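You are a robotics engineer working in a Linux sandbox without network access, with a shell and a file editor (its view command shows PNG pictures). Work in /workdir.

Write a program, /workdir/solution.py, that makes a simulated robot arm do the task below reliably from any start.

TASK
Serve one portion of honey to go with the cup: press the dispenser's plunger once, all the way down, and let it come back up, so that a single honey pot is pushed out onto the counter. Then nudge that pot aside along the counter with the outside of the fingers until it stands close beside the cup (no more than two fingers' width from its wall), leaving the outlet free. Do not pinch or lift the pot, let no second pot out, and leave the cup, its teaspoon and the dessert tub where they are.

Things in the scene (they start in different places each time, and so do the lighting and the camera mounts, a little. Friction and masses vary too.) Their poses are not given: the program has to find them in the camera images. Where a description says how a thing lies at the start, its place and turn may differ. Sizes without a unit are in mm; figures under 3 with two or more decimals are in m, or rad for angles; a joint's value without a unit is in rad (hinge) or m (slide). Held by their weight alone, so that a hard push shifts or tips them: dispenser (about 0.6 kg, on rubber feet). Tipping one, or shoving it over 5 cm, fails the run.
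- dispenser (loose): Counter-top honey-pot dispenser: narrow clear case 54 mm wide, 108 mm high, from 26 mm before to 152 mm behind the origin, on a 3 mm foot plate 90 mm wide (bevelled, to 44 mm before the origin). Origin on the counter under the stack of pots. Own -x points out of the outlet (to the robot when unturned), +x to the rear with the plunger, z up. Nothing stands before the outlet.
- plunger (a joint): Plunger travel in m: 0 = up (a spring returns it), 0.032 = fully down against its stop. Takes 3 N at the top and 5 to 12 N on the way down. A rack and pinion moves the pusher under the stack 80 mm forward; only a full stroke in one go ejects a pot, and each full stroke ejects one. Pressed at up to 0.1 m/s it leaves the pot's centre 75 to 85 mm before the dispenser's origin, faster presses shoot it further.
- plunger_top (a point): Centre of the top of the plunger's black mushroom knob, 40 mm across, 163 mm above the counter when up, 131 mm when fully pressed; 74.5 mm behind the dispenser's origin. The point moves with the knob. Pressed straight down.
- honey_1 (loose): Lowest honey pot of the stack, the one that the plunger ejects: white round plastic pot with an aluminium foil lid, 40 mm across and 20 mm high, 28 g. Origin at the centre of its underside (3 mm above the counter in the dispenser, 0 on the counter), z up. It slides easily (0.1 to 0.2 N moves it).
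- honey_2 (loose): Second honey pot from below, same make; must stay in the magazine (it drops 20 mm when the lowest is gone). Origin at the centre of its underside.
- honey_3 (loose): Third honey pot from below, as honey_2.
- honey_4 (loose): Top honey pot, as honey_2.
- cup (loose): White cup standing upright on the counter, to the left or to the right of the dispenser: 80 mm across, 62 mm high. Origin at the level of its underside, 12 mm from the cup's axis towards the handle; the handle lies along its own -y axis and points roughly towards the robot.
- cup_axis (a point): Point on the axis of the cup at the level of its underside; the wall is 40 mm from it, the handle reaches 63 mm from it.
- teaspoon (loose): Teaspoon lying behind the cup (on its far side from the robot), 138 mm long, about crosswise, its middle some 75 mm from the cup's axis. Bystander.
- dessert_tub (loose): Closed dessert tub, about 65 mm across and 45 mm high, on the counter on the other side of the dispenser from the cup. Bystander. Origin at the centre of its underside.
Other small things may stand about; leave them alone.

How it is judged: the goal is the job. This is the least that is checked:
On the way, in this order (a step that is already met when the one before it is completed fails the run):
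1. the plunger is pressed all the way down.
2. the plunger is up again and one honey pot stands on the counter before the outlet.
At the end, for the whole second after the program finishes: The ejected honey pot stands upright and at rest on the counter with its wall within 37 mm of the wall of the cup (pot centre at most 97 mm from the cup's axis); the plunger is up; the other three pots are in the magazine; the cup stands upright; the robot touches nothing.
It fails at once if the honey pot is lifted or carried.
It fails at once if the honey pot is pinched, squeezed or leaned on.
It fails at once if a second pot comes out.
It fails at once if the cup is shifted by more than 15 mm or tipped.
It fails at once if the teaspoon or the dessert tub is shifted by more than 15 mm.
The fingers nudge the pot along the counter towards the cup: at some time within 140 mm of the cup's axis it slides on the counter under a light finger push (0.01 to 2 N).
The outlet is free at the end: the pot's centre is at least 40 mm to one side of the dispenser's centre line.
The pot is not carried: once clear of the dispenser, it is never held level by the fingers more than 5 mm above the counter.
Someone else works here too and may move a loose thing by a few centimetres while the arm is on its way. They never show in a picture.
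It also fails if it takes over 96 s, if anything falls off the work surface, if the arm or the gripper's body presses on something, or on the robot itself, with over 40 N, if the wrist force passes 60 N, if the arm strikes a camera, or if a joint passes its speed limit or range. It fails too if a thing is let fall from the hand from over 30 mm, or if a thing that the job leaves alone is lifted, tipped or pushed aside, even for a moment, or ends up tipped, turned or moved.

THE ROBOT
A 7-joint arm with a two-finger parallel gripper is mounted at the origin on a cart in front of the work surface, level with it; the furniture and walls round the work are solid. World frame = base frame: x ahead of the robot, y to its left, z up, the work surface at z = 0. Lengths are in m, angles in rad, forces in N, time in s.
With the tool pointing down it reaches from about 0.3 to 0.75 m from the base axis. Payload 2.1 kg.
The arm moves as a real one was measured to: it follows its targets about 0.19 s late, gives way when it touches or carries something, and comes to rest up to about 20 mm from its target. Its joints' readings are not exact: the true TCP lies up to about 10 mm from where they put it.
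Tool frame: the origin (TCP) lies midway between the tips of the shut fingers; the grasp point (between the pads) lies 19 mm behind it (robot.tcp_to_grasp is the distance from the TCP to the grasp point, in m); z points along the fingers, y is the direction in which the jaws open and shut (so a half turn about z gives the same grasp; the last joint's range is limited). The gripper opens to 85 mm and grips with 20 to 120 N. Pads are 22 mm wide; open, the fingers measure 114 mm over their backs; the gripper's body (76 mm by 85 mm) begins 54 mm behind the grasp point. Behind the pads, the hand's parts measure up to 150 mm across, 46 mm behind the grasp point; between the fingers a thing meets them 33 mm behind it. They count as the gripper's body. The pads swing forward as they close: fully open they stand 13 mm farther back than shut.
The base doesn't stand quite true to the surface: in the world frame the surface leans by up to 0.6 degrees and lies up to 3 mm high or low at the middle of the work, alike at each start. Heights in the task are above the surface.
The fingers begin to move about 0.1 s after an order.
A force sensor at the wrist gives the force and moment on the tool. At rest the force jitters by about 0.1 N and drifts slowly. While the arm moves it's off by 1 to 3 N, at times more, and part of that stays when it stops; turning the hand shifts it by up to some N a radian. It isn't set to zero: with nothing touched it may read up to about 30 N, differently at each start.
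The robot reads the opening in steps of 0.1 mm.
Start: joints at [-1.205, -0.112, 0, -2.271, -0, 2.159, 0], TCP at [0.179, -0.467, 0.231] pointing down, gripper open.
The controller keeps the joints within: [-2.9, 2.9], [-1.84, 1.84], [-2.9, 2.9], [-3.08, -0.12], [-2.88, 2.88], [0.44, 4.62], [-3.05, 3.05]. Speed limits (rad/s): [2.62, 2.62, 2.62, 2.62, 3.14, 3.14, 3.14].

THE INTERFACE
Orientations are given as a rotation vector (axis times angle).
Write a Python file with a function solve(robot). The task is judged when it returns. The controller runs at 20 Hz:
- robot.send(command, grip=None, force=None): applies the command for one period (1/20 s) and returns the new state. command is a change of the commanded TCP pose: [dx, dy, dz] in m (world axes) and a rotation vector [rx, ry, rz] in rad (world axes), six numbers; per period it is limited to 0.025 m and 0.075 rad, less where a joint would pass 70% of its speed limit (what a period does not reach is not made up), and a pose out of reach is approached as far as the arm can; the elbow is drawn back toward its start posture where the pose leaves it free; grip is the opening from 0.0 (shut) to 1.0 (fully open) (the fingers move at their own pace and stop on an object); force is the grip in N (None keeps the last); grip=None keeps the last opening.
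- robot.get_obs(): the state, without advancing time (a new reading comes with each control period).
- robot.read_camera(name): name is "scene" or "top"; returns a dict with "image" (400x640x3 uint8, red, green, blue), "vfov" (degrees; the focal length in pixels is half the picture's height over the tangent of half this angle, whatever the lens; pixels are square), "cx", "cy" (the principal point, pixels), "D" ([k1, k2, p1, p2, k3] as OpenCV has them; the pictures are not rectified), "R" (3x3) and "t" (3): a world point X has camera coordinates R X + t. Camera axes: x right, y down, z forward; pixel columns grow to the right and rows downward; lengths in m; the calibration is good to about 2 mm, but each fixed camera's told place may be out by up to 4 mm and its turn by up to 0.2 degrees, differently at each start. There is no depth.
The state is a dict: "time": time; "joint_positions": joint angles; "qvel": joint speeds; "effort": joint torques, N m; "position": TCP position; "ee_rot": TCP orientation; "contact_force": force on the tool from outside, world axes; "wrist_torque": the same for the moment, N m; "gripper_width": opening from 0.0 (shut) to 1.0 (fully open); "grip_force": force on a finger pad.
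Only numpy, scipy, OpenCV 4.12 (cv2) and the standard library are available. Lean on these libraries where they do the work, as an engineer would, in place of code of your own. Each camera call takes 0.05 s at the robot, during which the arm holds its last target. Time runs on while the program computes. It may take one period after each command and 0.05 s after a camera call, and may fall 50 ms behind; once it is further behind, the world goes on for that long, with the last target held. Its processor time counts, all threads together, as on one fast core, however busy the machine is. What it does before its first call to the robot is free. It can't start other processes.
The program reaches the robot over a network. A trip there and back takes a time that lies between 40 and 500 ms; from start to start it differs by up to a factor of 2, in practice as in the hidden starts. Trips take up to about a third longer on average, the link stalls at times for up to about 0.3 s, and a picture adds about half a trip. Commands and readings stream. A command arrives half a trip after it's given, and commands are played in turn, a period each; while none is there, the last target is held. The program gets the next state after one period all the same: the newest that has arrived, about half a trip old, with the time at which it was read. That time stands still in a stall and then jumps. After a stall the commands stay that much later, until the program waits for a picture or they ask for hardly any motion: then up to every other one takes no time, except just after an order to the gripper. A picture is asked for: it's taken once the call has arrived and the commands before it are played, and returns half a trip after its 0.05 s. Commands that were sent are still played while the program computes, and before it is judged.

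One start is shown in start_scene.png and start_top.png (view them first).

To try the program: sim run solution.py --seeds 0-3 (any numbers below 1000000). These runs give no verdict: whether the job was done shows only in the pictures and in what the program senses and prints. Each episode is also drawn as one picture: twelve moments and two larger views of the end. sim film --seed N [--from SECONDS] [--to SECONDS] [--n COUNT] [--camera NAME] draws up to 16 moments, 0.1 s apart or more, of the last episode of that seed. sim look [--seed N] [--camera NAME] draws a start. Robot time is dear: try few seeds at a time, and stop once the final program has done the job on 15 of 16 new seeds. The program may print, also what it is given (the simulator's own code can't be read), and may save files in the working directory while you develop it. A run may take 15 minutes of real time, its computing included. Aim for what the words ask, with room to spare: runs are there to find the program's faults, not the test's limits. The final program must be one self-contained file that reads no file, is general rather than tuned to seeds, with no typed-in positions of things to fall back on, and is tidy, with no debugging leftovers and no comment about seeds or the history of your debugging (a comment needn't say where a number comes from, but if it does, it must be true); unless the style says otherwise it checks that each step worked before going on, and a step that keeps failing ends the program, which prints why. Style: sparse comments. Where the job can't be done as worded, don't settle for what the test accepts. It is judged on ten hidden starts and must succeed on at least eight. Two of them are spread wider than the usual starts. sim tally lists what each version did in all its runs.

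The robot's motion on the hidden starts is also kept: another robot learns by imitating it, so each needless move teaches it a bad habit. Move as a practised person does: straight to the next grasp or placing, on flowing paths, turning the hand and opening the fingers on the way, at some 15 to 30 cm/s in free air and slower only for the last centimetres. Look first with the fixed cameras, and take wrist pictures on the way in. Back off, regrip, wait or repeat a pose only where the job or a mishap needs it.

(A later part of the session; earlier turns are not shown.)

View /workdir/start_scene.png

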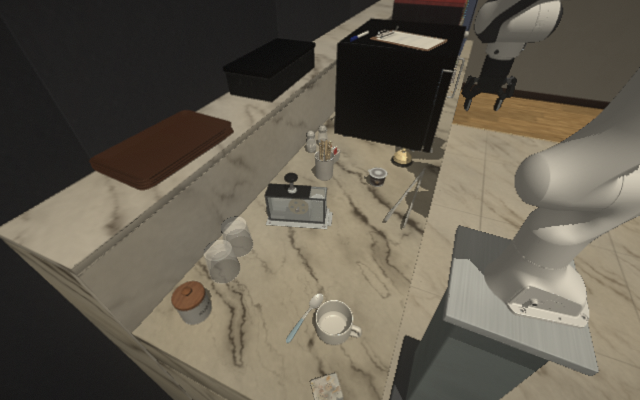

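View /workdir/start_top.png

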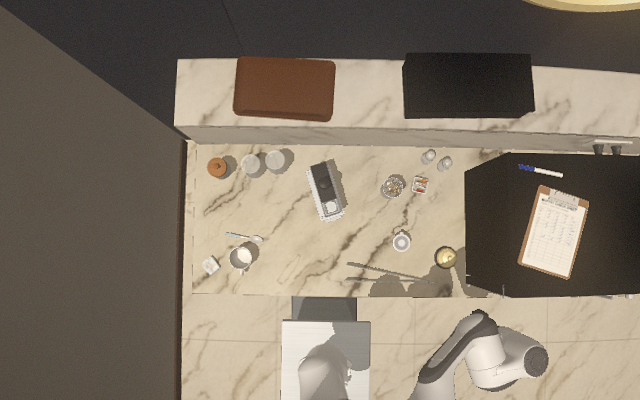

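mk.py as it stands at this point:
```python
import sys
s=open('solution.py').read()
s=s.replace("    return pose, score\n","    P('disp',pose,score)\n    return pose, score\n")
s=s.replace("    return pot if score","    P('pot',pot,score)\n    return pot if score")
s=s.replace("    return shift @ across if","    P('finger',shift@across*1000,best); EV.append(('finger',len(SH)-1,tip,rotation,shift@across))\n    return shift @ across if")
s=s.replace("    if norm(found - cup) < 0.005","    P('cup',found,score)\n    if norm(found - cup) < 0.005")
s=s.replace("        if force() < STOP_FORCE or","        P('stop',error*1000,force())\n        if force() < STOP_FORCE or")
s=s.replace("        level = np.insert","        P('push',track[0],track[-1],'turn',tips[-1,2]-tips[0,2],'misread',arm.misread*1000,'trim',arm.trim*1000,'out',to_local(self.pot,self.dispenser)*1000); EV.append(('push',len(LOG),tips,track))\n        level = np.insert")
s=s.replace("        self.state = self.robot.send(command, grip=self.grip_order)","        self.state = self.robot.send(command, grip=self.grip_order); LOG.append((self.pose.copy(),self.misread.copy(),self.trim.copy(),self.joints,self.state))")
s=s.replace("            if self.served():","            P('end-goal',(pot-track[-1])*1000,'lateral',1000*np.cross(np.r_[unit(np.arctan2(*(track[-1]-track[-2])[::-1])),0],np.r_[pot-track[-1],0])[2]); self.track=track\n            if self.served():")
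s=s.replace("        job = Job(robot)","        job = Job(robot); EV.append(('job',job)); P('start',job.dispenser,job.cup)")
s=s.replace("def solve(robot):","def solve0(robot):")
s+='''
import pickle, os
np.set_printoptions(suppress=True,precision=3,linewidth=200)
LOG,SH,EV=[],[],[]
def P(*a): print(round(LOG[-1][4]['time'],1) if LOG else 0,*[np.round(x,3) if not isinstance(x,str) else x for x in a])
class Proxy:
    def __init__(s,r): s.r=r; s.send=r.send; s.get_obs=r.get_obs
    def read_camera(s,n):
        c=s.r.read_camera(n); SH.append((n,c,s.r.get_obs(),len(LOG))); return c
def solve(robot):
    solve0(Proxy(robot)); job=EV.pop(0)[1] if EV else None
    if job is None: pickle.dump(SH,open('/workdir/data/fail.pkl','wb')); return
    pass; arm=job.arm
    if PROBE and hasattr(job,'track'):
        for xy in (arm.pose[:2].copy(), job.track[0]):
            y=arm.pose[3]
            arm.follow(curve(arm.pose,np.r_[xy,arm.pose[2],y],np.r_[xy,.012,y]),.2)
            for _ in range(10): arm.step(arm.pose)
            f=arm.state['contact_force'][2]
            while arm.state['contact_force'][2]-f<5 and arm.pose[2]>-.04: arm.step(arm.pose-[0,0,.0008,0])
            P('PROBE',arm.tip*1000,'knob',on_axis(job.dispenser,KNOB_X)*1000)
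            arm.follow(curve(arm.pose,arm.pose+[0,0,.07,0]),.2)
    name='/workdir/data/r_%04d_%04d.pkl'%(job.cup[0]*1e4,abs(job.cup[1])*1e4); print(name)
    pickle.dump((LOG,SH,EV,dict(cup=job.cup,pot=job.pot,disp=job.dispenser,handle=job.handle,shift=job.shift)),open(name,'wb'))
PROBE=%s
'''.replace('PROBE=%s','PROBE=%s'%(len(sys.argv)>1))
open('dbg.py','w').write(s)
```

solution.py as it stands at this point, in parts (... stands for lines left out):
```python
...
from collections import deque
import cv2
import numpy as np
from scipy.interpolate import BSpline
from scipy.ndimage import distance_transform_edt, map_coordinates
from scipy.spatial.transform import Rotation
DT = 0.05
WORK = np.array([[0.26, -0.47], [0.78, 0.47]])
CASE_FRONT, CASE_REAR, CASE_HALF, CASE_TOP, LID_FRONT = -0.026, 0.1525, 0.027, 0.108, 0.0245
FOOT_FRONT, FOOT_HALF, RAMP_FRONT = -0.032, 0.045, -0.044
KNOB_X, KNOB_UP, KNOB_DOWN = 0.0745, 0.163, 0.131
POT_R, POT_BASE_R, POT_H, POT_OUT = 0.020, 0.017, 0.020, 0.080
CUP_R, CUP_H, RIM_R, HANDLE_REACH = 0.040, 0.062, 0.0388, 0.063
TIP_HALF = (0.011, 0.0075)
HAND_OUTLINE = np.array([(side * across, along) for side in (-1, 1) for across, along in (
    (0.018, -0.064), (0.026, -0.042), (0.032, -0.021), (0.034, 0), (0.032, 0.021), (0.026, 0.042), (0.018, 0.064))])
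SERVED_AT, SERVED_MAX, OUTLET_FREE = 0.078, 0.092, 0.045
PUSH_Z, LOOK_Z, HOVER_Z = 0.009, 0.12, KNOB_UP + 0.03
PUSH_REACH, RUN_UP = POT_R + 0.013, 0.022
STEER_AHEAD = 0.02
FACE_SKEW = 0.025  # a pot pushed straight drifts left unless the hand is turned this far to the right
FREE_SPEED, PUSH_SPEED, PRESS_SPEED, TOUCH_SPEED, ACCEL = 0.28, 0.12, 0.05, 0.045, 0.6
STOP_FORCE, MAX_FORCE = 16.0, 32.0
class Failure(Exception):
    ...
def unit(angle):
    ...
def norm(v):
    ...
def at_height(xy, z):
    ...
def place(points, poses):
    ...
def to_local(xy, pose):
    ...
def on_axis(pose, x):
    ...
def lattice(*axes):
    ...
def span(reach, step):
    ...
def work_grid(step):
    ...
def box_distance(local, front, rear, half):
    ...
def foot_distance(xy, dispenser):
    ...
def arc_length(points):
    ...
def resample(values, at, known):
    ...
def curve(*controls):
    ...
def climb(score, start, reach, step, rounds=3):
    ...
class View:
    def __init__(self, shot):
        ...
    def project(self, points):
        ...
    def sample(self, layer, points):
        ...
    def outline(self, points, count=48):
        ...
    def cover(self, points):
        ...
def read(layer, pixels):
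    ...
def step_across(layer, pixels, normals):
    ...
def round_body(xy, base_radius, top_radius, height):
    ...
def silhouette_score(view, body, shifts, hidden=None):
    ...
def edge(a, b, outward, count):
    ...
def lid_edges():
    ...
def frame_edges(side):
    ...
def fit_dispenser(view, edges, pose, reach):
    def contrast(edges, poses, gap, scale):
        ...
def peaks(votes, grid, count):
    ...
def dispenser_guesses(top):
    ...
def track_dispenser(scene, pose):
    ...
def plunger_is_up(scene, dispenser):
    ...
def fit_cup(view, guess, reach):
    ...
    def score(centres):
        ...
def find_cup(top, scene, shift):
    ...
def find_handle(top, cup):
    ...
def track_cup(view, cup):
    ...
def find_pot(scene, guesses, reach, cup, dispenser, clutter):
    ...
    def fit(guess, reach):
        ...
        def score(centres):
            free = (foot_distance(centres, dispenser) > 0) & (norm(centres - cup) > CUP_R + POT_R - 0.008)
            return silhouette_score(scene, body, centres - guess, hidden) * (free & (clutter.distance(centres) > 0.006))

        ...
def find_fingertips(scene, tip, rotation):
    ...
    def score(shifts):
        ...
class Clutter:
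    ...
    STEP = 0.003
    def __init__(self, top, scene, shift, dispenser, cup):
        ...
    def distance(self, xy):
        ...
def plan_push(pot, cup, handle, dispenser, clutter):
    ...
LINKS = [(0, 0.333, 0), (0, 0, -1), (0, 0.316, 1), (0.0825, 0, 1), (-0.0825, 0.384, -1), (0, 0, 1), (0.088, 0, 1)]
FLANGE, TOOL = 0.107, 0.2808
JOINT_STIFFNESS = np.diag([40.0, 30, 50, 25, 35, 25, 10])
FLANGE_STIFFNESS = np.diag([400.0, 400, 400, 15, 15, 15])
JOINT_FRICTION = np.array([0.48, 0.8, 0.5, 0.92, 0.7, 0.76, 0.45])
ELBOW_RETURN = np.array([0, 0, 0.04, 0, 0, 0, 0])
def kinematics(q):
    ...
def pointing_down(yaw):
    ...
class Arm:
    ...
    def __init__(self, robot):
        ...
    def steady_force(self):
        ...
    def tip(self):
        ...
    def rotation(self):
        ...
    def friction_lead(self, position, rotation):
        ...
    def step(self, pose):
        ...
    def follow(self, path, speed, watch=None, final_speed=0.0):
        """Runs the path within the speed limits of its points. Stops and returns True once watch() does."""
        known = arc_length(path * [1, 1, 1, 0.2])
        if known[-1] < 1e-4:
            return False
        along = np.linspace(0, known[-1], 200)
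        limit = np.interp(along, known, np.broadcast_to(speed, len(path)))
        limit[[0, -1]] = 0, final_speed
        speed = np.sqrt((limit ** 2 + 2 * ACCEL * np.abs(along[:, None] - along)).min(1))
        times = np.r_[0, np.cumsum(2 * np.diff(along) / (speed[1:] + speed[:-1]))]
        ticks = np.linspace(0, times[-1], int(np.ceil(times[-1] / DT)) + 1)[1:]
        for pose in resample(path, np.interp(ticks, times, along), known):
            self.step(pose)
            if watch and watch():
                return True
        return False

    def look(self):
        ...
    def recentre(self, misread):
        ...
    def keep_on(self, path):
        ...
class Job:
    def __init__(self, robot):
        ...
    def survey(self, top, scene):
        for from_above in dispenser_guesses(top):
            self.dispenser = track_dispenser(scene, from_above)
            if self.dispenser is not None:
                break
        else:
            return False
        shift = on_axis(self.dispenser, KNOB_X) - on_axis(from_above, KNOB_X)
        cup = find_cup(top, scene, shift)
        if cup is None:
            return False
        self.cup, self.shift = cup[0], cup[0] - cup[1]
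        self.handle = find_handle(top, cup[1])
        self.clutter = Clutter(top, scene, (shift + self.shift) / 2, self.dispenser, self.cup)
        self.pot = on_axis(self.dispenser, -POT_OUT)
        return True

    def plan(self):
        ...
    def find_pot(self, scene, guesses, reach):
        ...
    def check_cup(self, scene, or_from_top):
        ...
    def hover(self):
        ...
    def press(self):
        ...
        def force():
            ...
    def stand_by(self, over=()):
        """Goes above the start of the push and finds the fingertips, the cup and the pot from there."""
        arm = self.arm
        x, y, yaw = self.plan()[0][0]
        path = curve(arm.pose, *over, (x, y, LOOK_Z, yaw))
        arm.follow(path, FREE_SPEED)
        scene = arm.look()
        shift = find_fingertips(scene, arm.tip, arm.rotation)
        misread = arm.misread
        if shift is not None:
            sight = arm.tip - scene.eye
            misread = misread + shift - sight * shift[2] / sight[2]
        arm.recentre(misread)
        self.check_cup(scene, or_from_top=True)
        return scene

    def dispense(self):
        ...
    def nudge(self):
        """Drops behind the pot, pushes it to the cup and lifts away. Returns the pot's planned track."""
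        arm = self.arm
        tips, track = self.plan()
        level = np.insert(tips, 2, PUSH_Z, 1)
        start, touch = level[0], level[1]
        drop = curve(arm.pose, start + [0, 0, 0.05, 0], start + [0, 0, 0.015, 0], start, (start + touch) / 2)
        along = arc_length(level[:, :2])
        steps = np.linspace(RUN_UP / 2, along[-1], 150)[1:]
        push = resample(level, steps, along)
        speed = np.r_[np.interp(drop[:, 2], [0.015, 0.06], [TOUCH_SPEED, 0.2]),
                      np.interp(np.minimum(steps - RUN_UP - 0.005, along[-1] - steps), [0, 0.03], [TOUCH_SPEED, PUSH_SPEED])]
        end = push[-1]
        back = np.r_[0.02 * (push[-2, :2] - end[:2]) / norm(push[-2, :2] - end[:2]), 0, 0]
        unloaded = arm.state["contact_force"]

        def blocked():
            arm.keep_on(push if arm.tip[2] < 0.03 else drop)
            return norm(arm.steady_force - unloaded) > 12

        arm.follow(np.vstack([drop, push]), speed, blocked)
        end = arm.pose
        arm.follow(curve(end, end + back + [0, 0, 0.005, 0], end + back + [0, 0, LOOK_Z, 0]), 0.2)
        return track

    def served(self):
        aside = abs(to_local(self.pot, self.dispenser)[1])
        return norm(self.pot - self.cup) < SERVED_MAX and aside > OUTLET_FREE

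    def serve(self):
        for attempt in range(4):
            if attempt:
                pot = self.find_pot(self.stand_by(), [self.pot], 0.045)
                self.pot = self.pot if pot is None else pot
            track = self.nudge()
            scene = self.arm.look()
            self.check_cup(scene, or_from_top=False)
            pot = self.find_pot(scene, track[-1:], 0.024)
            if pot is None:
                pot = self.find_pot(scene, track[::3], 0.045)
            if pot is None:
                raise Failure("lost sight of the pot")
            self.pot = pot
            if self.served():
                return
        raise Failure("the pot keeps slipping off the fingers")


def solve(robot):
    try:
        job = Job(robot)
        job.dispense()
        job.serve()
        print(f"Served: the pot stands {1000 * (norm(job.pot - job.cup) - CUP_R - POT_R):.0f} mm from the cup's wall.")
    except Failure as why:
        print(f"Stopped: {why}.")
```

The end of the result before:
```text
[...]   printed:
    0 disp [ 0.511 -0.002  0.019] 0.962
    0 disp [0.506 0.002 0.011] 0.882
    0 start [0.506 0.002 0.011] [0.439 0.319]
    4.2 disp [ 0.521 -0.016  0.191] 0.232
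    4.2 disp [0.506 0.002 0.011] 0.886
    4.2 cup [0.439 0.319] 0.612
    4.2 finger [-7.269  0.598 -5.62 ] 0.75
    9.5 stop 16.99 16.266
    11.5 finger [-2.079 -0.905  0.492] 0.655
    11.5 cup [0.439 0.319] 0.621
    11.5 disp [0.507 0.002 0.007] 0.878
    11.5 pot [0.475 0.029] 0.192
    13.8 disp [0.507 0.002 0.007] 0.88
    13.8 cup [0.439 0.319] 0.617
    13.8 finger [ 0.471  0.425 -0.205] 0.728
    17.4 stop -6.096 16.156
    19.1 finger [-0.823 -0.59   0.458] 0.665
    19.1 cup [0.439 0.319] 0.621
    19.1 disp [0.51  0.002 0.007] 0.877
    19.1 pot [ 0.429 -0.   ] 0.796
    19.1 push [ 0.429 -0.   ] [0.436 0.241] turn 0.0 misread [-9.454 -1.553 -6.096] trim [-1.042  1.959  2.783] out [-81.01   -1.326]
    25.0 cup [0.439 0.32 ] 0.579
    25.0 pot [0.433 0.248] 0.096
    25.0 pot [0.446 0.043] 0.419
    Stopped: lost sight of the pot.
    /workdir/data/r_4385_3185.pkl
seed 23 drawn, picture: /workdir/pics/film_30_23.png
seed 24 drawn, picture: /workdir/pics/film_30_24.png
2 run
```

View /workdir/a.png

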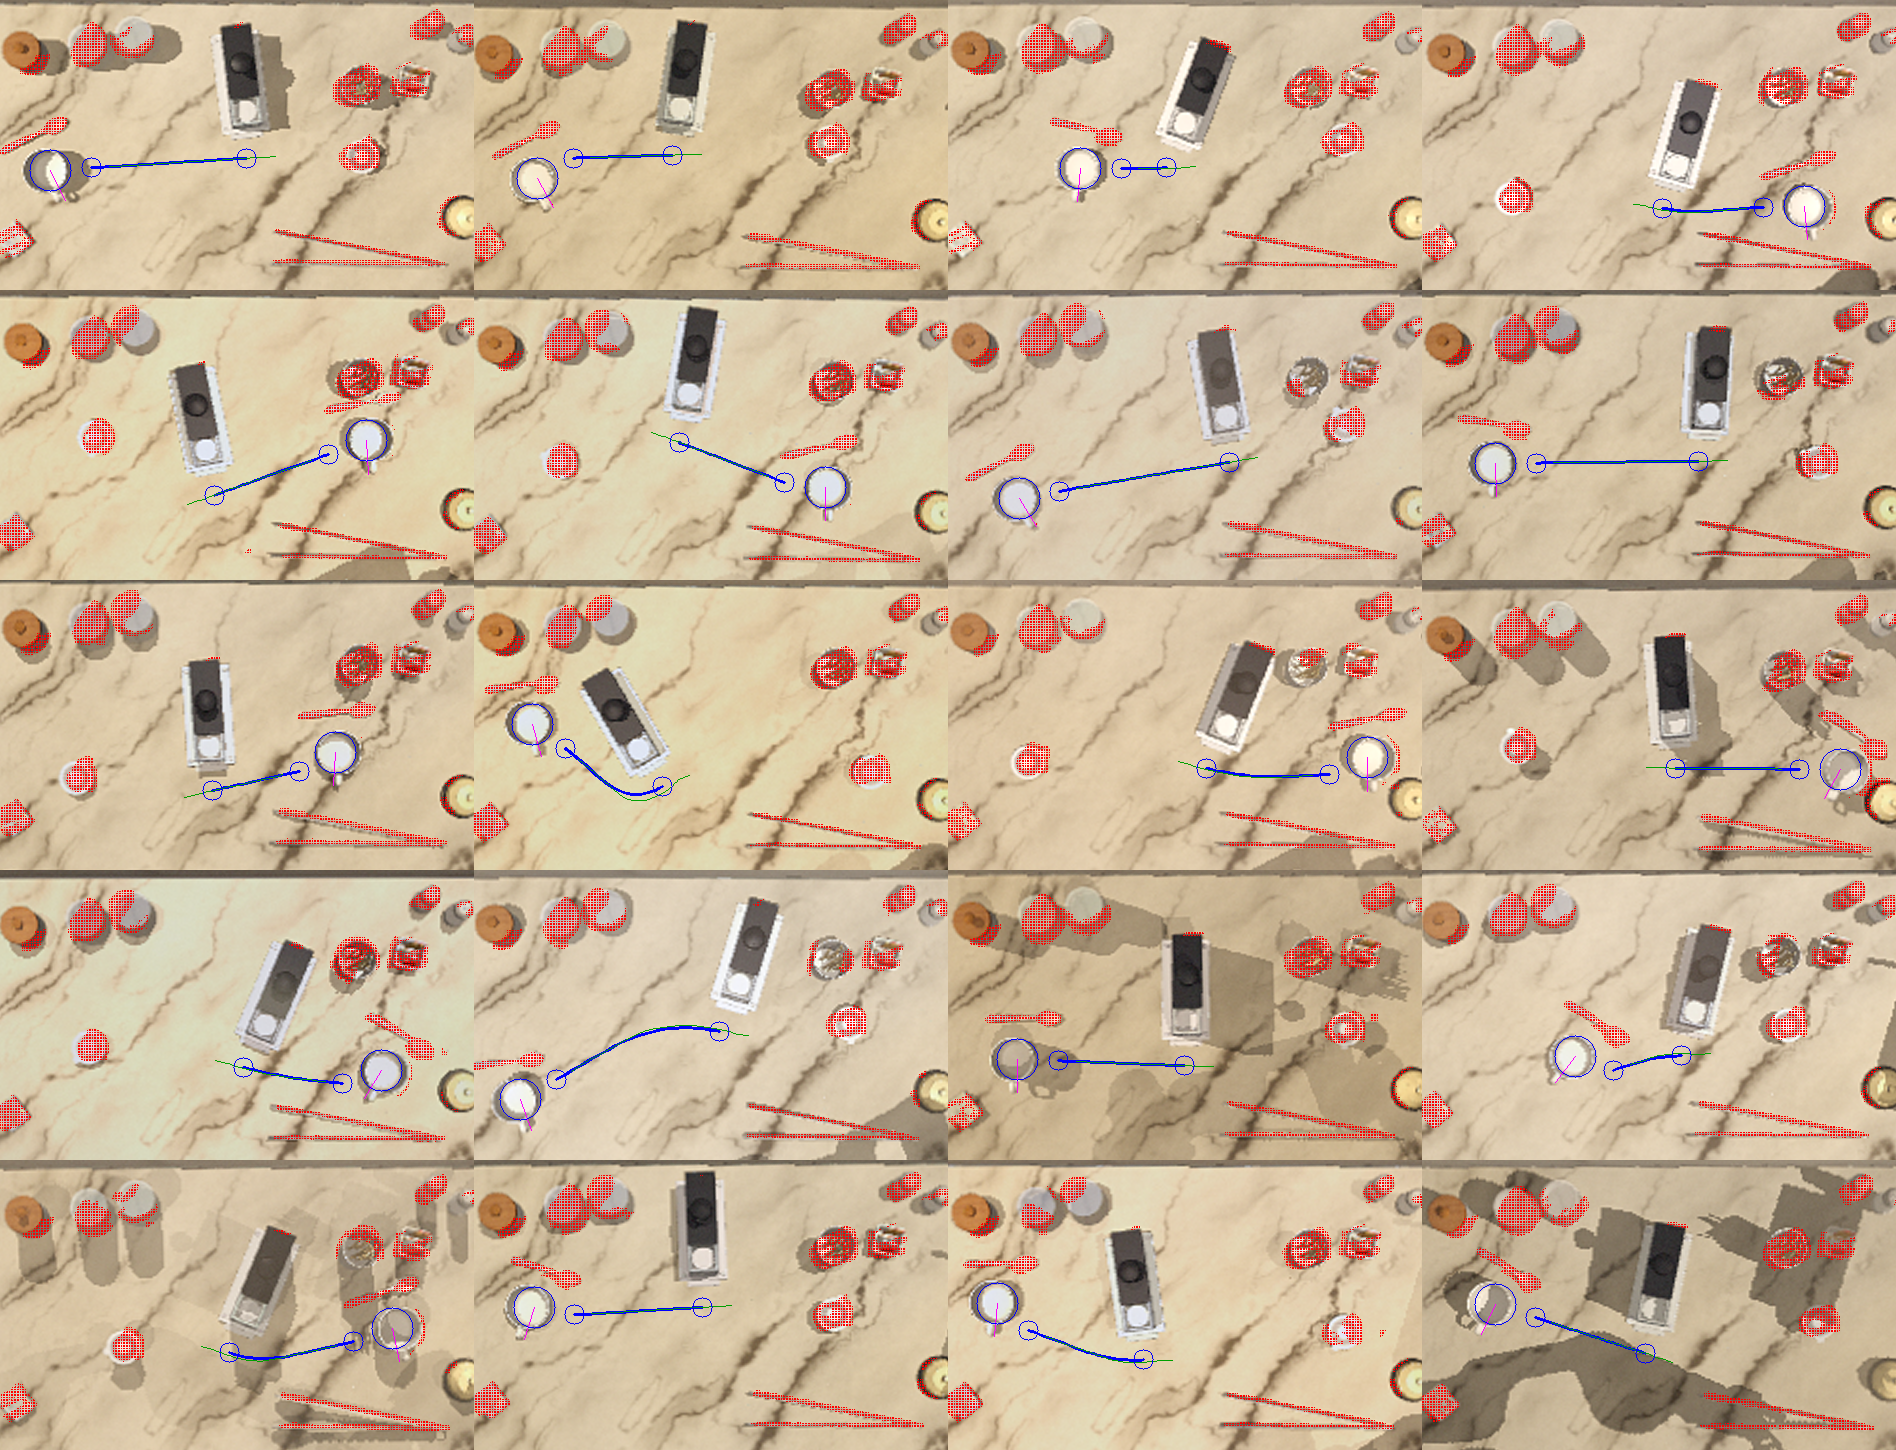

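```bash
cd /workdir; python3 - <<'E'
s=open('solution.py').read()
i=s.index('    def serve(self):'); j=s.index('def solve(')
s=s[:i]+'''    def serve(self):
        for _ in range(4):
            track = self.nudge()
            scene = self.arm.look()
            self.check_cup(scene, or_from_top=False)
            pot = self.find_pot(scene, track[-1:], 0.024)
            if pot is None:
                pot = self.find_pot(scene, track[::-3], 0.045)
            if pot is not None:
                self.pot = pot
                if self.served():
                    return
            # A pot that slipped off may be hidden by the hand until that goes back behind it.
            self.pot = self.find_pot(self.stand_by(), track[::-3] if pot is None else [pot], 0.045)
            if self.pot is None:
                raise Failure("lost sight of the pot")
            if self.served():
                return
        raise Failure("the pot keeps slipping off the fingers")


'''+s[j:]
s=s.replace("start + [0, 0, 0.05, 0], start","start + [0, 0, 0.07, 0], start")
open('solution.py','w').write(s)
m=open('mk.py').read()
m=m.replace('''s=s.replace("            if self.served():","            P(''','''s=s.replace("                if self.served():","                P(''').replace('''self.track=track\\n            if self.served():")''','''self.track=track\\n                if self.served():")''')
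open('mk.py','w').write(m)
E
python3 mk.py; python3 - <<'E'
s=open('/workdir/dbg.py').read()
s=s.replace("        start, touch = level[0]","        if not hasattr(self,'f2'): self.f2=1; level[:,0]-=.013\n        start, touch = level[0]")
open('/workdir/dbg2.py','w').write(s)
E
sim run dbg2.py --seeds 23 | tail -15; sim run dbg.py --seeds 26,25,8,11 | grep -v -E 'drawn| disp '
```

```text
    9.1 push [ 0.428 -0.001] [0.436 0.241] turn 0.0 misread [-9.651 -0.961 -5.968] trim [-1.143  1.584  2.763] out [-80.011  -1.   ]
    15.1 cup [0.439 0.32 ] 0.573
    15.1 pot [0.434 0.246] 0.116
    15.1 pot [0.448 0.048] 0.441
    17.5 finger [-0.01  -1.771  2.006] 0.656
    17.5 cup [0.439 0.319] 0.622
    17.5 pot [0.447 0.048] 0.674
    17.5 push [0.447 0.048] [0.468 0.246] turn 0.179 misread [-9.126 -5.006 -5.968] trim [-1.127  1.061  2.099] out [-60.025  46.939]
    23.2 cup [0.439 0.32 ] 0.541
    23.2 pot [0.469 0.248] 0.877
    23.2 end-goal [1. 2.] lateral -0.985
    Served: the pot stands 17 mm from the cup's wall.
    /workdir/data/r_4385_3185.pkl
seed 23 drawn, picture: /workdir/pics/film_31_23.png
1 run
seed 26: ran (18.19 s, 0.27 s of it while the program computed)
  peaks (forces smoothed over 0.04 s; joint_speed as a share of its limit): {'wrist_N': 20.76, 'joint_speed': 0.44}
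  printed:
    0 start [ 0.575 -0.042 -0.295] [0.369 0.361]
    4.1 cup [0.369 0.361] 0.619
    4.1 finger [-3.693  3.93  -8.397] 0.665
    7.2 stop -5.57 16.084
    8.9 finger [-2.802  1.037 -2.407] 0.714
    8.9 cup [0.369 0.361] 0.613
    8.9 pot [ 0.501 -0.023] 0.797
    8.9 push [ 0.501 -0.023] [0.406 0.292] turn 0.855 misread [-7.457  7.956 -5.57 ] trim [-1.834  1.356  3.373] out [-77.021  -3.248]
    16.1 cup [0.369 0.361] 0.574
    16.1 pot [0.405 0.291] 0.869
    16.1 end-goal [-1.667 -1.667] lateral 2.348
    Served: the pot stands 19 mm from the cup's wall.
    /workdir/data/r_3685_3605.pkl
seed 25: ran (16.59 s, 0.28 s of it while the program computed)
  peaks (forces smoothed over 0.04 s; joint_speed as a share of its limit): {'wrist_N': 19.4, 'joint_speed': 0.35}
  printed:
    0 start [ 0.505 -0.016 -0.396] [ 0.478 -0.295]
    3.8 cup [ 0.479 -0.295] 0.512
    3.8 finger [-10.15   -1.343  -4.652] 0.622
    6.6 stop -6.078 16.019
    8.3 finger [-1.482 -1.411  0.866] 0.719
    8.3 cup [ 0.465 -0.242] 0.142
    8.3 cup [ 0.48  -0.296] 0.725
    8.3 pot [0.434 0.012] 0.825
    8.3 push [0.434 0.012] [ 0.441 -0.227] turn 0.401 misread [-11.366  -3.566  -6.078] trim [-1.361  0.601  5.43 ] out [-79.893  -2.846]
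    14.7 cup [ 0.479 -0.295] 0.405
    14.7 pot [ 0.441 -0.219] 0.789
    14.7 end-goal [0.667 7.333] lateral 1.982
    Served: the pot stands 24 mm from the cup's wall.
    /workdir/data/r_4775_2954.pkl
seed 8: ran (18.57 s, 0.28 s of it while the program computed)
  peaks (forces smoothed over 0.04 s; joint_speed as a share of its limit): {'wrist_N': 20.12, 'joint_speed': 0.36}
  printed:
    0 start [0.482 0.131 0.549] [0.532 0.338]
    4.8 cup [0.532 0.338] 0.625
    4.8 finger [-3.326 -1.01  -1.001] 0.54
    7.6 stop -5.754 16.088
    9.5 finger [-0.456 -1.073  0.93 ] 0.732
    9.5 cup [0.532 0.338] 0.615
    9.5 pot [0.413 0.089] 0.79
    9.5 push [0.413 0.089] [0.486 0.274] turn -1.088 misread [-3.509 -3.005 -5.754] trim [-1.767  2.221  3.163] out [-83.885  -0.636]
    16.4 cup [0.532 0.338] 0.6
    16.4 pot [0.486 0.273] 0.86
    16.4 end-goal [-0.333 -0.667] lateral -0.183
    Served: the pot stands 19 mm from the cup's wall.
    /workdir/data/r_5315_3375.pkl
seed 11: ran (17.84 s, 0.27 s of it while the program computed)
  peaks (forces smoothed over 0.04 s; joint_speed as a share of its limit): {'wrist_N': 21.2, 'joint_speed': 0.41}
  printed:
    0 start [ 0.528 -0.026  0.088] [ 0.445 -0.346]
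    4.3 cup [ 0.446 -0.346] 0.385
    4.3 finger [-6.125 -0.148 -3.886] 0.736
    7.4 stop -6.004 16.17
    9.1 finger [-3.863 -2.221  1.064] 0.65
    9.1 cup [ 0.383 -0.309] 0.127
    9.1 cup [ 0.441 -0.343] 0.626
    9.1 pot [ 0.449 -0.035] 0.774
    9.1 push [ 0.449 -0.035] [ 0.446 -0.269] turn 0.0 misread [-9.656 -3.457 -6.004] trim [-1.311  0.68   3.044] out [-81.453  -0.559]
    15.6 cup [ 0.386 -0.299] 0.183
    15.6 pot [ 0.447 -0.264] 0.797
    15.6 end-goal [1. 5.] lateral 0.933
    Served: the pot stands 23 mm from the cup's wall.
    /workdir/data/r_4450_3464.pkl
4 run
```

```bash
cd /workdir; python3 - <<'E'
s=open('solution.py').read()
def rep(a,b,n=1):
    global s
    assert s.count(a)==n,(s.count(a),a); s=s.replace(a,b)
rep('''"""Runs the path within the speed limits of its points. Stops and returns True once watch() does."""''','''"""Runs the path within the speed limits of its points, unless watch() calls a halt."""''')
rep('''        if known[-1] < 1e-4:
            return False''','''        if known[-1] < 1e-4:
            return''')
rep('''                return True
        return False

    def look''','''                return

    def look''')
rep("def blocked():","def steer_until_blocked():"); rep("speed, blocked)","speed, steer_until_blocked)")
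rep('''        speed = np.r_[np.interp(drop[:, 2], [0.015, 0.06], [TOUCH_SPEED, 0.2]),
                      np.interp(np.minimum(steps - RUN_UP - 0.005, along[-1] - steps), [0, 0.03], [TOUCH_SPEED, PUSH_SPEED])]
        end = push[-1]
        back = np.r_[0.02 * (push[-2, :2] - end[:2]) / norm(push[-2, :2] - end[:2]), 0, 0]
''','''        from_ends = np.minimum(steps - RUN_UP - 0.005, along[-1] - steps)
        speed = np.r_[np.interp(drop[:, 2], [0.015, 0.06], [TOUCH_SPEED, 0.2]),
                      np.interp(from_ends, [0, 0.03], [TOUCH_SPEED, PUSH_SPEED])]
        back = push[-2, :2] - push[-1, :2]
        back = np.r_[0.02 * back / norm(back), 0, 0]
''')
rep('''        path = curve(arm.pose, *over, (x, y, LOOK_Z, yaw))
        arm.follow(path, FREE_SPEED)''','''        arm.follow(curve(arm.pose, *over, (x, y, LOOK_Z, yaw)), FREE_SPEED)''')
rep('''            return silhouette_score(scene, body, centres - guess, hidden) * (free & (clutter.distance(centres) > 0.006))''','''            free &= clutter.distance(centres) > 0.006
            return silhouette_score(scene, body, centres - guess, hidden) * free''')
rep('''        print(f"Served: the pot stands {1000 * (norm(job.pot - job.cup) - CUP_R - POT_R):.0f} mm from the cup's wall.")''','''        gap = norm(job.pot - job.cup) - CUP_R - POT_R
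        print(f"Served: the pot stands {1000 * gap:.0f} mm from the cup's wall.")''')
open('solution.py','w').write(s)
E
awk 'length>120' solution.py; sed -n '/^def plan_push/,$p' solution.py; sim run solution.py --seeds 100-107
```

```text
def plan_push(pot, cup, handle, dispenser, clutter):
    """The fingertips' track (x, y, yaw), from the start of the run-up, and the pot's own track."""
    bearing = np.arctan2(*(pot - cup)[::-1])
    around, knee, swerve = lattice(span(1.05, 0.175), [0.15, 0.25, 0.35, 0.5], span(0.9, 0.1)).reshape(-1, 3).T
    goal = cup + SERVED_AT * unit(bearing + around)

    # Each candidate sets off at some angle, rounds one corner and then runs straight to its goal.
    leg = knee * norm(goal - pot)
    first = unit(np.arctan2(*(goal - pot).T[::-1]) + swerve)
    rest = goal - pot - leg[:, None] * first
    length = leg + norm(rest)
    first, second, leg = first[:, None], (rest / norm(rest)[:, None])[:, None], leg[:, None, None]
    along = length[:, None, None] * np.linspace(0, 1, 24)[:, None] ** 1.3
    t = np.minimum(along / (2 * leg), 1)
    track = pot + leg * (2 * t - t * t) * first + (leg * t * t + np.maximum(along - 2 * leg, 0)) * second

    # A pushed disc trails like a cart, so the finger faces a little further along the bend.
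    t = np.minimum((along + STEER_AHEAD) / (2 * leg), 1)
    facing = (1 - t) * first + t * second
    facing /= norm(facing)[..., None]
    tips = track - PUSH_REACH * facing
    tips = np.concatenate([tips[:, :1] - RUN_UP * facing[:, :1], tips], 1)
    facing = np.concatenate([facing[:, :1], facing], 1)
    heading = np.unwrap(np.arctan2(facing[..., 1], facing[..., 0]))
    hand = (tips[:, :, None] + HAND_OUTLINE[:, 1:] * facing[:, :, None]
            + HAND_OUTLINE[:, :1] * (facing[..., ::-1] * [-1, 1])[:, :, None])

    hand_gap = box_distance(to_local(hand, dispenser), CASE_FRONT, CASE_REAR, CASE_HALF).min(-1)
    gaps_and_wishes = [
        (hand_gap, 0.016),
        (foot_distance(track[:, 2:], dispenser) - POT_R, 0.012),
        (foot_distance(tips, dispenser) - 0.012, 0.012),
        (clutter.distance(track[:, 1:]) - POT_R, 0.022),
        (clutter.distance(tips) - 0.012, 0.02),
        (norm(track[:, 2:] - cup) - CUP_R - POT_R, 0.016),
        (box_distance(to_local(track[:, 2:], np.r_[cup, handle]), 0, HANDLE_REACH, 0.007) - POT_R, 0.018),
        (norm(tips - cup) - CUP_R - 0.035, 0.012),
        (np.abs(to_local(track[:, -1:], dispenser)[..., 1]) - OUTLET_FREE, 0.02),
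        (track[..., 0] - WORK[0, 0] - POT_R, 0.02),
    ]
    crowding = sum(np.maximum(1 - gap / wish, 0).max(1) ** 2 for gap, wish in gaps_and_wishes)
    turn = np.arccos(np.clip((first * second).sum(-1)[:, 0], -1, 1))
    bend = turn / (2 * leg.ravel())
    glancing = 1 + (facing[:, -1] * unit(bearing + around)).sum(-1)
    best = np.argmin(crowding + length + 0.1 * turn + 0.006 * bend + 0.15 * glancing)
    if hand_gap[best].min() < 0:
        raise Failure("there is no room for the hand beside the dispenser")
    yaw = heading[best] + np.pi / 2 - FACE_SKEW
    yaw -= np.pi * np.round(yaw.mean() / np.pi)
    return np.c_[tips[best], yaw], track[best]


# ---------------------------------------------------------------- the arm

LINKS = [(0, 0.333, 0), (0, 0, -1), (0, 0.316, 1), (0.0825, 0, 1), (-0.0825, 0.384, -1), (0, 0, 1), (0.088, 0, 1)]
FLANGE, TOOL = 0.107, 0.2808
JOINT_STIFFNESS = np.diag([40.0, 30, 50, 25, 35, 25, 10])
FLANGE_STIFFNESS = np.diag([400.0, 400, 400, 15, 15, 15])
JOINT_FRICTION = np.array([0.48, 0.8, 0.5, 0.92, 0.7, 0.76, 0.45])
ELBOW_RETURN = np.array([0, 0, 0.04, 0, 0, 0, 0])


def kinematics(q):
    """TCP position and rotation, and the Jacobians of the TCP and of the flange."""
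    rotation, point, axes, origins = np.eye(3), np.zeros(3), [], []
    for (a, d, twist), angle in zip(LINKS, q):
        c, s, flat = np.cos(angle), np.sin(angle), 1 - abs(twist)
        point = point + a * rotation[:, 0]
        rotation = rotation @ np.array([[c, -s, 0], [s * flat, c * flat, -twist], [s * twist, c * twist, flat]])
        point = point + d * rotation[:, 2]
        axes.append(rotation[:, 2])
        origins.append(point)
    axes = np.array(axes)
    jacobians = (np.hstack([np.cross(axes, point + reach * axes[-1] - origins), axes]).T for reach in (TOOL, FLANGE))
    return point + TOOL * axes[-1], rotation, *jacobians


def pointing_down(yaw):
    return Rotation.from_euler("xz", [np.pi, yaw])


class Arm:
    """Moves the shut, downward fingertips along paths of (x, y, z, yaw), making up for joint friction."""

    def __init__(self, robot):
        self.robot = robot
        self.state = robot.get_obs()
        x_axis = self.rotation[:, 0]
        self.pose = np.r_[self.state["position"], np.arctan2(x_axis[1], x_axis[0])]
        self.sent = self.pose[:3], pointing_down(self.pose[3])
        self.joints = self.home = self.state["joint_positions"]
        self.grip_order = 0.0
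        self.sliding = np.zeros(7)
        self.misread = np.zeros(3)
        self.trim = np.zeros(3)
        self.forces = deque([self.state["contact_force"]], maxlen=3)

    @property
    def steady_force(self):
        return np.median(self.forces, 0)

    @property
    def tip(self):
        return self.state["position"] + self.misread

    @property
    def rotation(self):
        return Rotation.from_rotvec(self.state["ee_rot"]).as_matrix()

    def friction_lead(self, position, rotation):
        """How far the target must lead for the controller's springs to match the joints' friction."""
        now, turned, jacobian, flange = kinematics(self.joints)
        error = np.r_[position - now, (rotation * Rotation.from_matrix(turned).inv()).as_rotvec()]
        drawn_home = ELBOW_RETURN * (self.home - self.joints)
        change = drawn_home + np.linalg.pinv(jacobian) @ (error - jacobian @ drawn_home)
        self.joints = self.joints + change
        self.sliding = np.clip(self.sliding + np.clip(change / 0.003, -0.5, 0.5), -1, 1)
        stiffness = JOINT_STIFFNESS + flange.T @ FLANGE_STIFFNESS @ flange
        return jacobian @ np.linalg.solve(stiffness, JOINT_FRICTION * self.sliding)

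    def step(self, pose):
        self.pose = np.array(pose)
        position, rotation = self.pose[:3] - self.misread + self.trim, pointing_down(self.pose[3])
        lead = self.friction_lead(position, rotation)
        position, rotation = position + lead[:3], Rotation.from_rotvec(lead[3:]) * rotation
        command = np.r_[position - self.sent[0], (rotation * self.sent[1].inv()).as_rotvec()]
        command /= max(1, norm(command[:3]) / 0.024, norm(command[3:]) / 0.07)
        self.sent = self.sent[0] + command[:3], Rotation.from_rotvec(command[3:]) * self.sent[1]
        self.state = self.robot.send(command, grip=self.grip_order)
        self.grip_order = None
        self.forces.append(self.state["contact_force"])

    def follow(self, path, speed, watch=None, final_speed=0.0):
        """Runs the path within the speed limits of its points, unless watch() calls a halt."""
        known = arc_length(path * [1, 1, 1, 0.2])
        if known[-1] < 1e-4:
            return
        along = np.linspace(0, known[-1], 200)
        limit = np.interp(along, known, np.broadcast_to(speed, len(path)))
        limit[[0, -1]] = 0, final_speed
        speed = np.sqrt((limit ** 2 + 2 * ACCEL * np.abs(along[:, None] - along)).min(1))
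        times = np.r_[0, np.cumsum(2 * np.diff(along) / (speed[1:] + speed[:-1]))]
        ticks = np.linspace(0, times[-1], int(np.ceil(times[-1] / DT)) + 1)[1:]
        for pose in resample(path, np.interp(ticks, times, along), known):
            self.step(pose)
            if watch and watch():
                return

    def look(self):
        """Lets the lagging arm arrive, then takes a scene picture."""
        for _ in range(5):
            self.step(self.pose)
        scene = View(self.robot.read_camera("scene"))
        self.state = self.robot.get_obs()
        return scene

    def recentre(self, misread):
        """Takes a new estimate of the reading error, and goes on from where the fingertips really are."""
        held = self.pose[:3] - self.misread + self.trim
        self.misread = misread
        self.pose[:3] = self.tip
        self.trim = held - self.state["position"]

    def keep_on(self, path):
        """Trims out the error across a path; the error along it is mostly lag."""
        points = path[:, :3]
        i = norm(points - self.tip).argmin()
        if 0 < i < len(points) - 1:
            tangent = points[i + 1] - points[i - 1]
            error = points[i] - self.tip
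            error -= tangent * (error @ tangent) / (tangent @ tangent)
            self.trim += 0.7 * DT * np.clip(error, -0.006, 0.006)


# ---------------------------------------------------------------- the job

class Job:
    def __init__(self, robot):
        self.robot, self.arm = robot, Arm(robot)
        for _ in range(3):
            top, scene = View(robot.read_camera("top")), View(robot.read_camera("scene"))
            if self.survey(top, scene):
                return
        raise Failure("cannot find the dispenser and the cup")

    def survey(self, top, scene):
        for from_above in dispenser_guesses(top):
            self.dispenser = track_dispenser(scene, from_above)
            if self.dispenser is not None:
                break
        else:
            return False
        shift = on_axis(self.dispenser, KNOB_X) - on_axis(from_above, KNOB_X)
        cup = find_cup(top, scene, shift)
        if cup is None:
            return False
        self.cup, self.shift = cup[0], cup[0] - cup[1]
        self.handle = find_handle(top, cup[1])
        self.clutter = Clutter(top, scene, (shift + self.shift) / 2, self.dispenser, self.cup)
        self.pot = on_axis(self.dispenser, -POT_OUT)
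        return True

    def plan(self):
        return plan_push(self.pot, self.cup, self.handle, self.dispenser, self.clutter)

    def find_pot(self, scene, guesses, reach):
        return find_pot(scene, guesses, reach, self.cup, self.dispenser, self.clutter)

    def check_cup(self, scene, or_from_top):
        cup = track_cup(scene, self.cup)
        if cup is None and or_from_top:
            cup = track_cup(View(self.robot.read_camera("top")), self.cup - self.shift)
            cup = None if cup is None else cup + self.shift
        if cup is not None:
            self.cup = cup

    def hover(self):
        """Brings the fingertips over the knob and looks whether the dispenser still stands there."""
        arm = self.arm
        goal = np.r_[on_axis(self.dispenser, KNOB_X), HOVER_Z, self.plan()[0][0, 2]]
        # Swinging sideways first keeps the hand clear of the furniture beside its start.
        via = arm.pose + (goal - arm.pose) * [0.35, 0.55, 0, 0.5]
        via[2] = max(arm.pose[2], HOVER_Z + 0.02)
        arm.follow(curve(arm.pose, via, goal), FREE_SPEED)
        for _ in range(3):
            scene = arm.look()
            found = track_dispenser(scene, self.dispenser)
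            if found is not None:
                break
        else:
            raise Failure("lost sight of the dispenser")
        if arm.state["gripper_width"] > 0.05:
            raise Failure("the fingers have not shut")
        self.dispenser = found
        self.check_cup(scene, or_from_top=False)
        shift = find_fingertips(scene, arm.tip, arm.rotation)
        arm.recentre(arm.misread if shift is None else arm.misread + shift)

    def press(self):
        """One stroke down to the stop. Returns whether the stop was felt at the right height."""
        arm = self.arm
        knob, yaw = on_axis(self.dispenser, KNOB_X), arm.pose[3]
        unloaded = arm.state["contact_force"][2]

        def force():
            return arm.steady_force[2] - unloaded

        # The arm gives way, so its target has to go well below the stop.
        heights = arm.pose[2], KNOB_UP + 0.012, KNOB_DOWN - 0.018
        path = curve(arm.pose, *(np.r_[knob, z, yaw] for z in heights))
        arm.follow(path, np.where(path[:, 2] > KNOB_UP + 0.02, 0.12, PRESS_SPEED), lambda: force() > MAX_FORCE, 0.015)
        while force() < STOP_FORCE and arm.pose[2] > KNOB_DOWN - 0.06:
            arm.step(arm.pose - [0, 0, 0.015 * DT, 0])
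        error = KNOB_DOWN - arm.state["position"][2]
        if force() < STOP_FORCE or abs(error) > 0.013:
            return False
        arm.pose[2] += error - arm.misread[2]
        arm.misread[2] = error
        return True

    def stand_by(self, over=()):
        """Goes above the start of the push and finds the fingertips, the cup and the pot from there."""
        arm = self.arm
        x, y, yaw = self.plan()[0][0]
        arm.follow(curve(arm.pose, *over, (x, y, LOOK_Z, yaw)), FREE_SPEED)
        scene = arm.look()
        shift = find_fingertips(scene, arm.tip, arm.rotation)
        misread = arm.misread
        if shift is not None:
            sight = arm.tip - scene.eye
            misread = misread + shift - sight * shift[2] / sight[2]
        arm.recentre(misread)
        self.check_cup(scene, or_from_top=True)
        return scene

    def dispense(self):
        arm = self.arm
        for _ in range(2):
            self.hover()
            felt_stop = self.press()
            self.pot = on_axis(self.dispenser, -POT_OUT)
            lift = [np.r_[arm.pose[:2], z, arm.pose[3]] for z in (KNOB_UP + 0.005, KNOB_UP + 0.04)]
            scene = self.stand_by(lift + [np.r_[self.dispenser[:2], KNOB_UP + 0.03, arm.pose[3]]])
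            found = track_dispenser(scene, self.dispenser)
            self.dispenser = self.dispenser if found is None else found
            pot = self.find_pot(scene, [self.pot], 0.06)
            if not plunger_is_up(scene, self.dispenser):
                raise Failure("the plunger has not come back up")
            if pot is not None:
                self.pot = pot
                return
            if felt_stop:
                raise Failure("no pot shows after a full stroke, and another might let a second one out")
        raise Failure("the plunger would not go all the way down")

    def nudge(self):
        """Drops behind the pot, pushes it to the cup and lifts away. Returns the pot's planned track."""
        arm = self.arm
        tips, track = self.plan()
        level = np.insert(tips, 2, PUSH_Z, 1)
        start, touch = level[0], level[1]
        drop = curve(arm.pose, start + [0, 0, 0.07, 0], start + [0, 0, 0.015, 0], start, (start + touch) / 2)
        along = arc_length(level[:, :2])
        steps = np.linspace(RUN_UP / 2, along[-1], 150)[1:]
        push = resample(level, steps, along)
        from_ends = np.minimum(steps - RUN_UP - 0.005, along[-1] - steps)
        speed = np.r_[np.interp(drop[:, 2], [0.015, 0.06], [TOUCH_SPEED, 0.2]),
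                      np.interp(from_ends, [0, 0.03], [TOUCH_SPEED, PUSH_SPEED])]
        back = push[-2, :2] - push[-1, :2]
        back = np.r_[0.02 * back / norm(back), 0, 0]
        unloaded = arm.state["contact_force"]

        def steer_until_blocked():
            arm.keep_on(push if arm.tip[2] < 0.03 else drop)
            return norm(arm.steady_force - unloaded) > 12

        arm.follow(np.vstack([drop, push]), speed, steer_until_blocked)
        end = arm.pose
        arm.follow(curve(end, end + back + [0, 0, 0.005, 0], end + back + [0, 0, LOOK_Z, 0]), 0.2)
        return track

    def served(self):
        aside = abs(to_local(self.pot, self.dispenser)[1])
        return norm(self.pot - self.cup) < SERVED_MAX and aside > OUTLET_FREE

    def serve(self):
        for _ in range(4):
            track = self.nudge()
            scene = self.arm.look()
            self.check_cup(scene, or_from_top=False)
            pot = self.find_pot(scene, track[-1:], 0.024)
            if pot is None:
                pot = self.find_pot(scene, track[::-3], 0.045)
            if pot is not None:
                self.pot = pot
                if self.served():
                    return
            # A pot that slipped off may be hidden by the hand until that goes back behind it.
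            self.pot = self.find_pot(self.stand_by(), track[::-3] if pot is None else [pot], 0.045)
            if self.pot is None:
                raise Failure("lost sight of the pot")
            if self.served():
                return
        raise Failure("the pot keeps slipping off the fingers")


def solve(robot):
    try:
        job = Job(robot)
        job.dispense()
        job.serve()
        gap = norm(job.pot - job.cup) - CUP_R - POT_R
        print(f"Served: the pot stands {1000 * gap:.0f} mm from the cup's wall.")
    except Failure as why:
        print(f"Stopped: {why}.")
seed 100: ran (16.4 s, 0.27 s of it while the program computed)
  peaks (forces smoothed over 0.04 s; joint_speed as a share of its limit): {'wrist_N': 20.57, 'joint_speed': 0.4}
  printed:
    Served: the pot stands 12 mm from the cup's wall.
seed 101: ran (15.96 s, 0.24 s of it while the program computed)
  peaks (forces smoothed over 0.04 s; joint_speed as a share of its limit): {'wrist_N': 20.33, 'joint_speed': 0.43}
  printed:
    Served: the pot stands 13 mm from the cup's wall.
seed 102: ran (17.92 s, 0.23 s of it while the program computed)
  peaks (forces smoothed over 0.04 s; joint_speed as a share of its limit): {'wrist_N': 20.66, 'joint_speed': 0.39}
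  printed:
    Served: the pot stands 27 mm from the cup's wall.
seed 103: ran (17.62 s, 0.16 s of it while the program computed)
  peaks (forces smoothed over 0.04 s; joint_speed as a share of its limit): {'wrist_N': 23.39, 'joint_speed': 0.39}
  printed:
    Served: the pot stands 24 mm from the cup's wall.
seed 104: ran (15.91 s, 0.23 s of it while the program computed)
  peaks (forces smoothed over 0.04 s; joint_speed as a share of its limit): {'wrist_N': 20.13, 'joint_speed': 0.41}
  printed:
    Served: the pot stands 16 mm from the cup's wall.
seed 105: ran (15.04 s, 0.24 s of it while the program computed)
  peaks (forces smoothed over 0.04 s; joint_speed as a share of its limit): {'wrist_N': 20.07, 'joint_speed': 0.43}
  printed:
    Served: the pot stands 15 mm from the cup's wall.
seed 106: ran (15.58 s, 0.24 s of it while the program computed)
  peaks (forces smoothed over 0.04 s; joint_speed as a share of its limit): {'wrist_N': 20.8, 'joint_speed': 0.4}
  printed:
    Served: the pot stands 14 mm from the cup's wall.
seed 107: ran (16.46 s, 0.24 s of it while the program computed)
  peaks (forces smoothed over 0.04 s; joint_speed as a share of its limit): {'wrist_N': 21.24, 'joint_speed': 0.4}
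  printed:
    Served: the pot stands 16 mm from the cup's wall.
seed 100 drawn, picture: /workdir/pics/film_43_100.png
seed 101 drawn, picture: /workdir/pics/film_43_101.png
seed 102 drawn, picture: /workdir/pics/film_43_102.png
seed 103 drawn, picture: /workdir/pics/film_43_103.png
seed 104 drawn, picture: /workdir/pics/film_43_104.png
seed 105 drawn, picture: /workdir/pics/film_43_105.png
seed 106 drawn, picture: /workdir/pics/film_43_106.png
seed 107 drawn, picture: /workdir/pics/film_43_107.png
8 run
```

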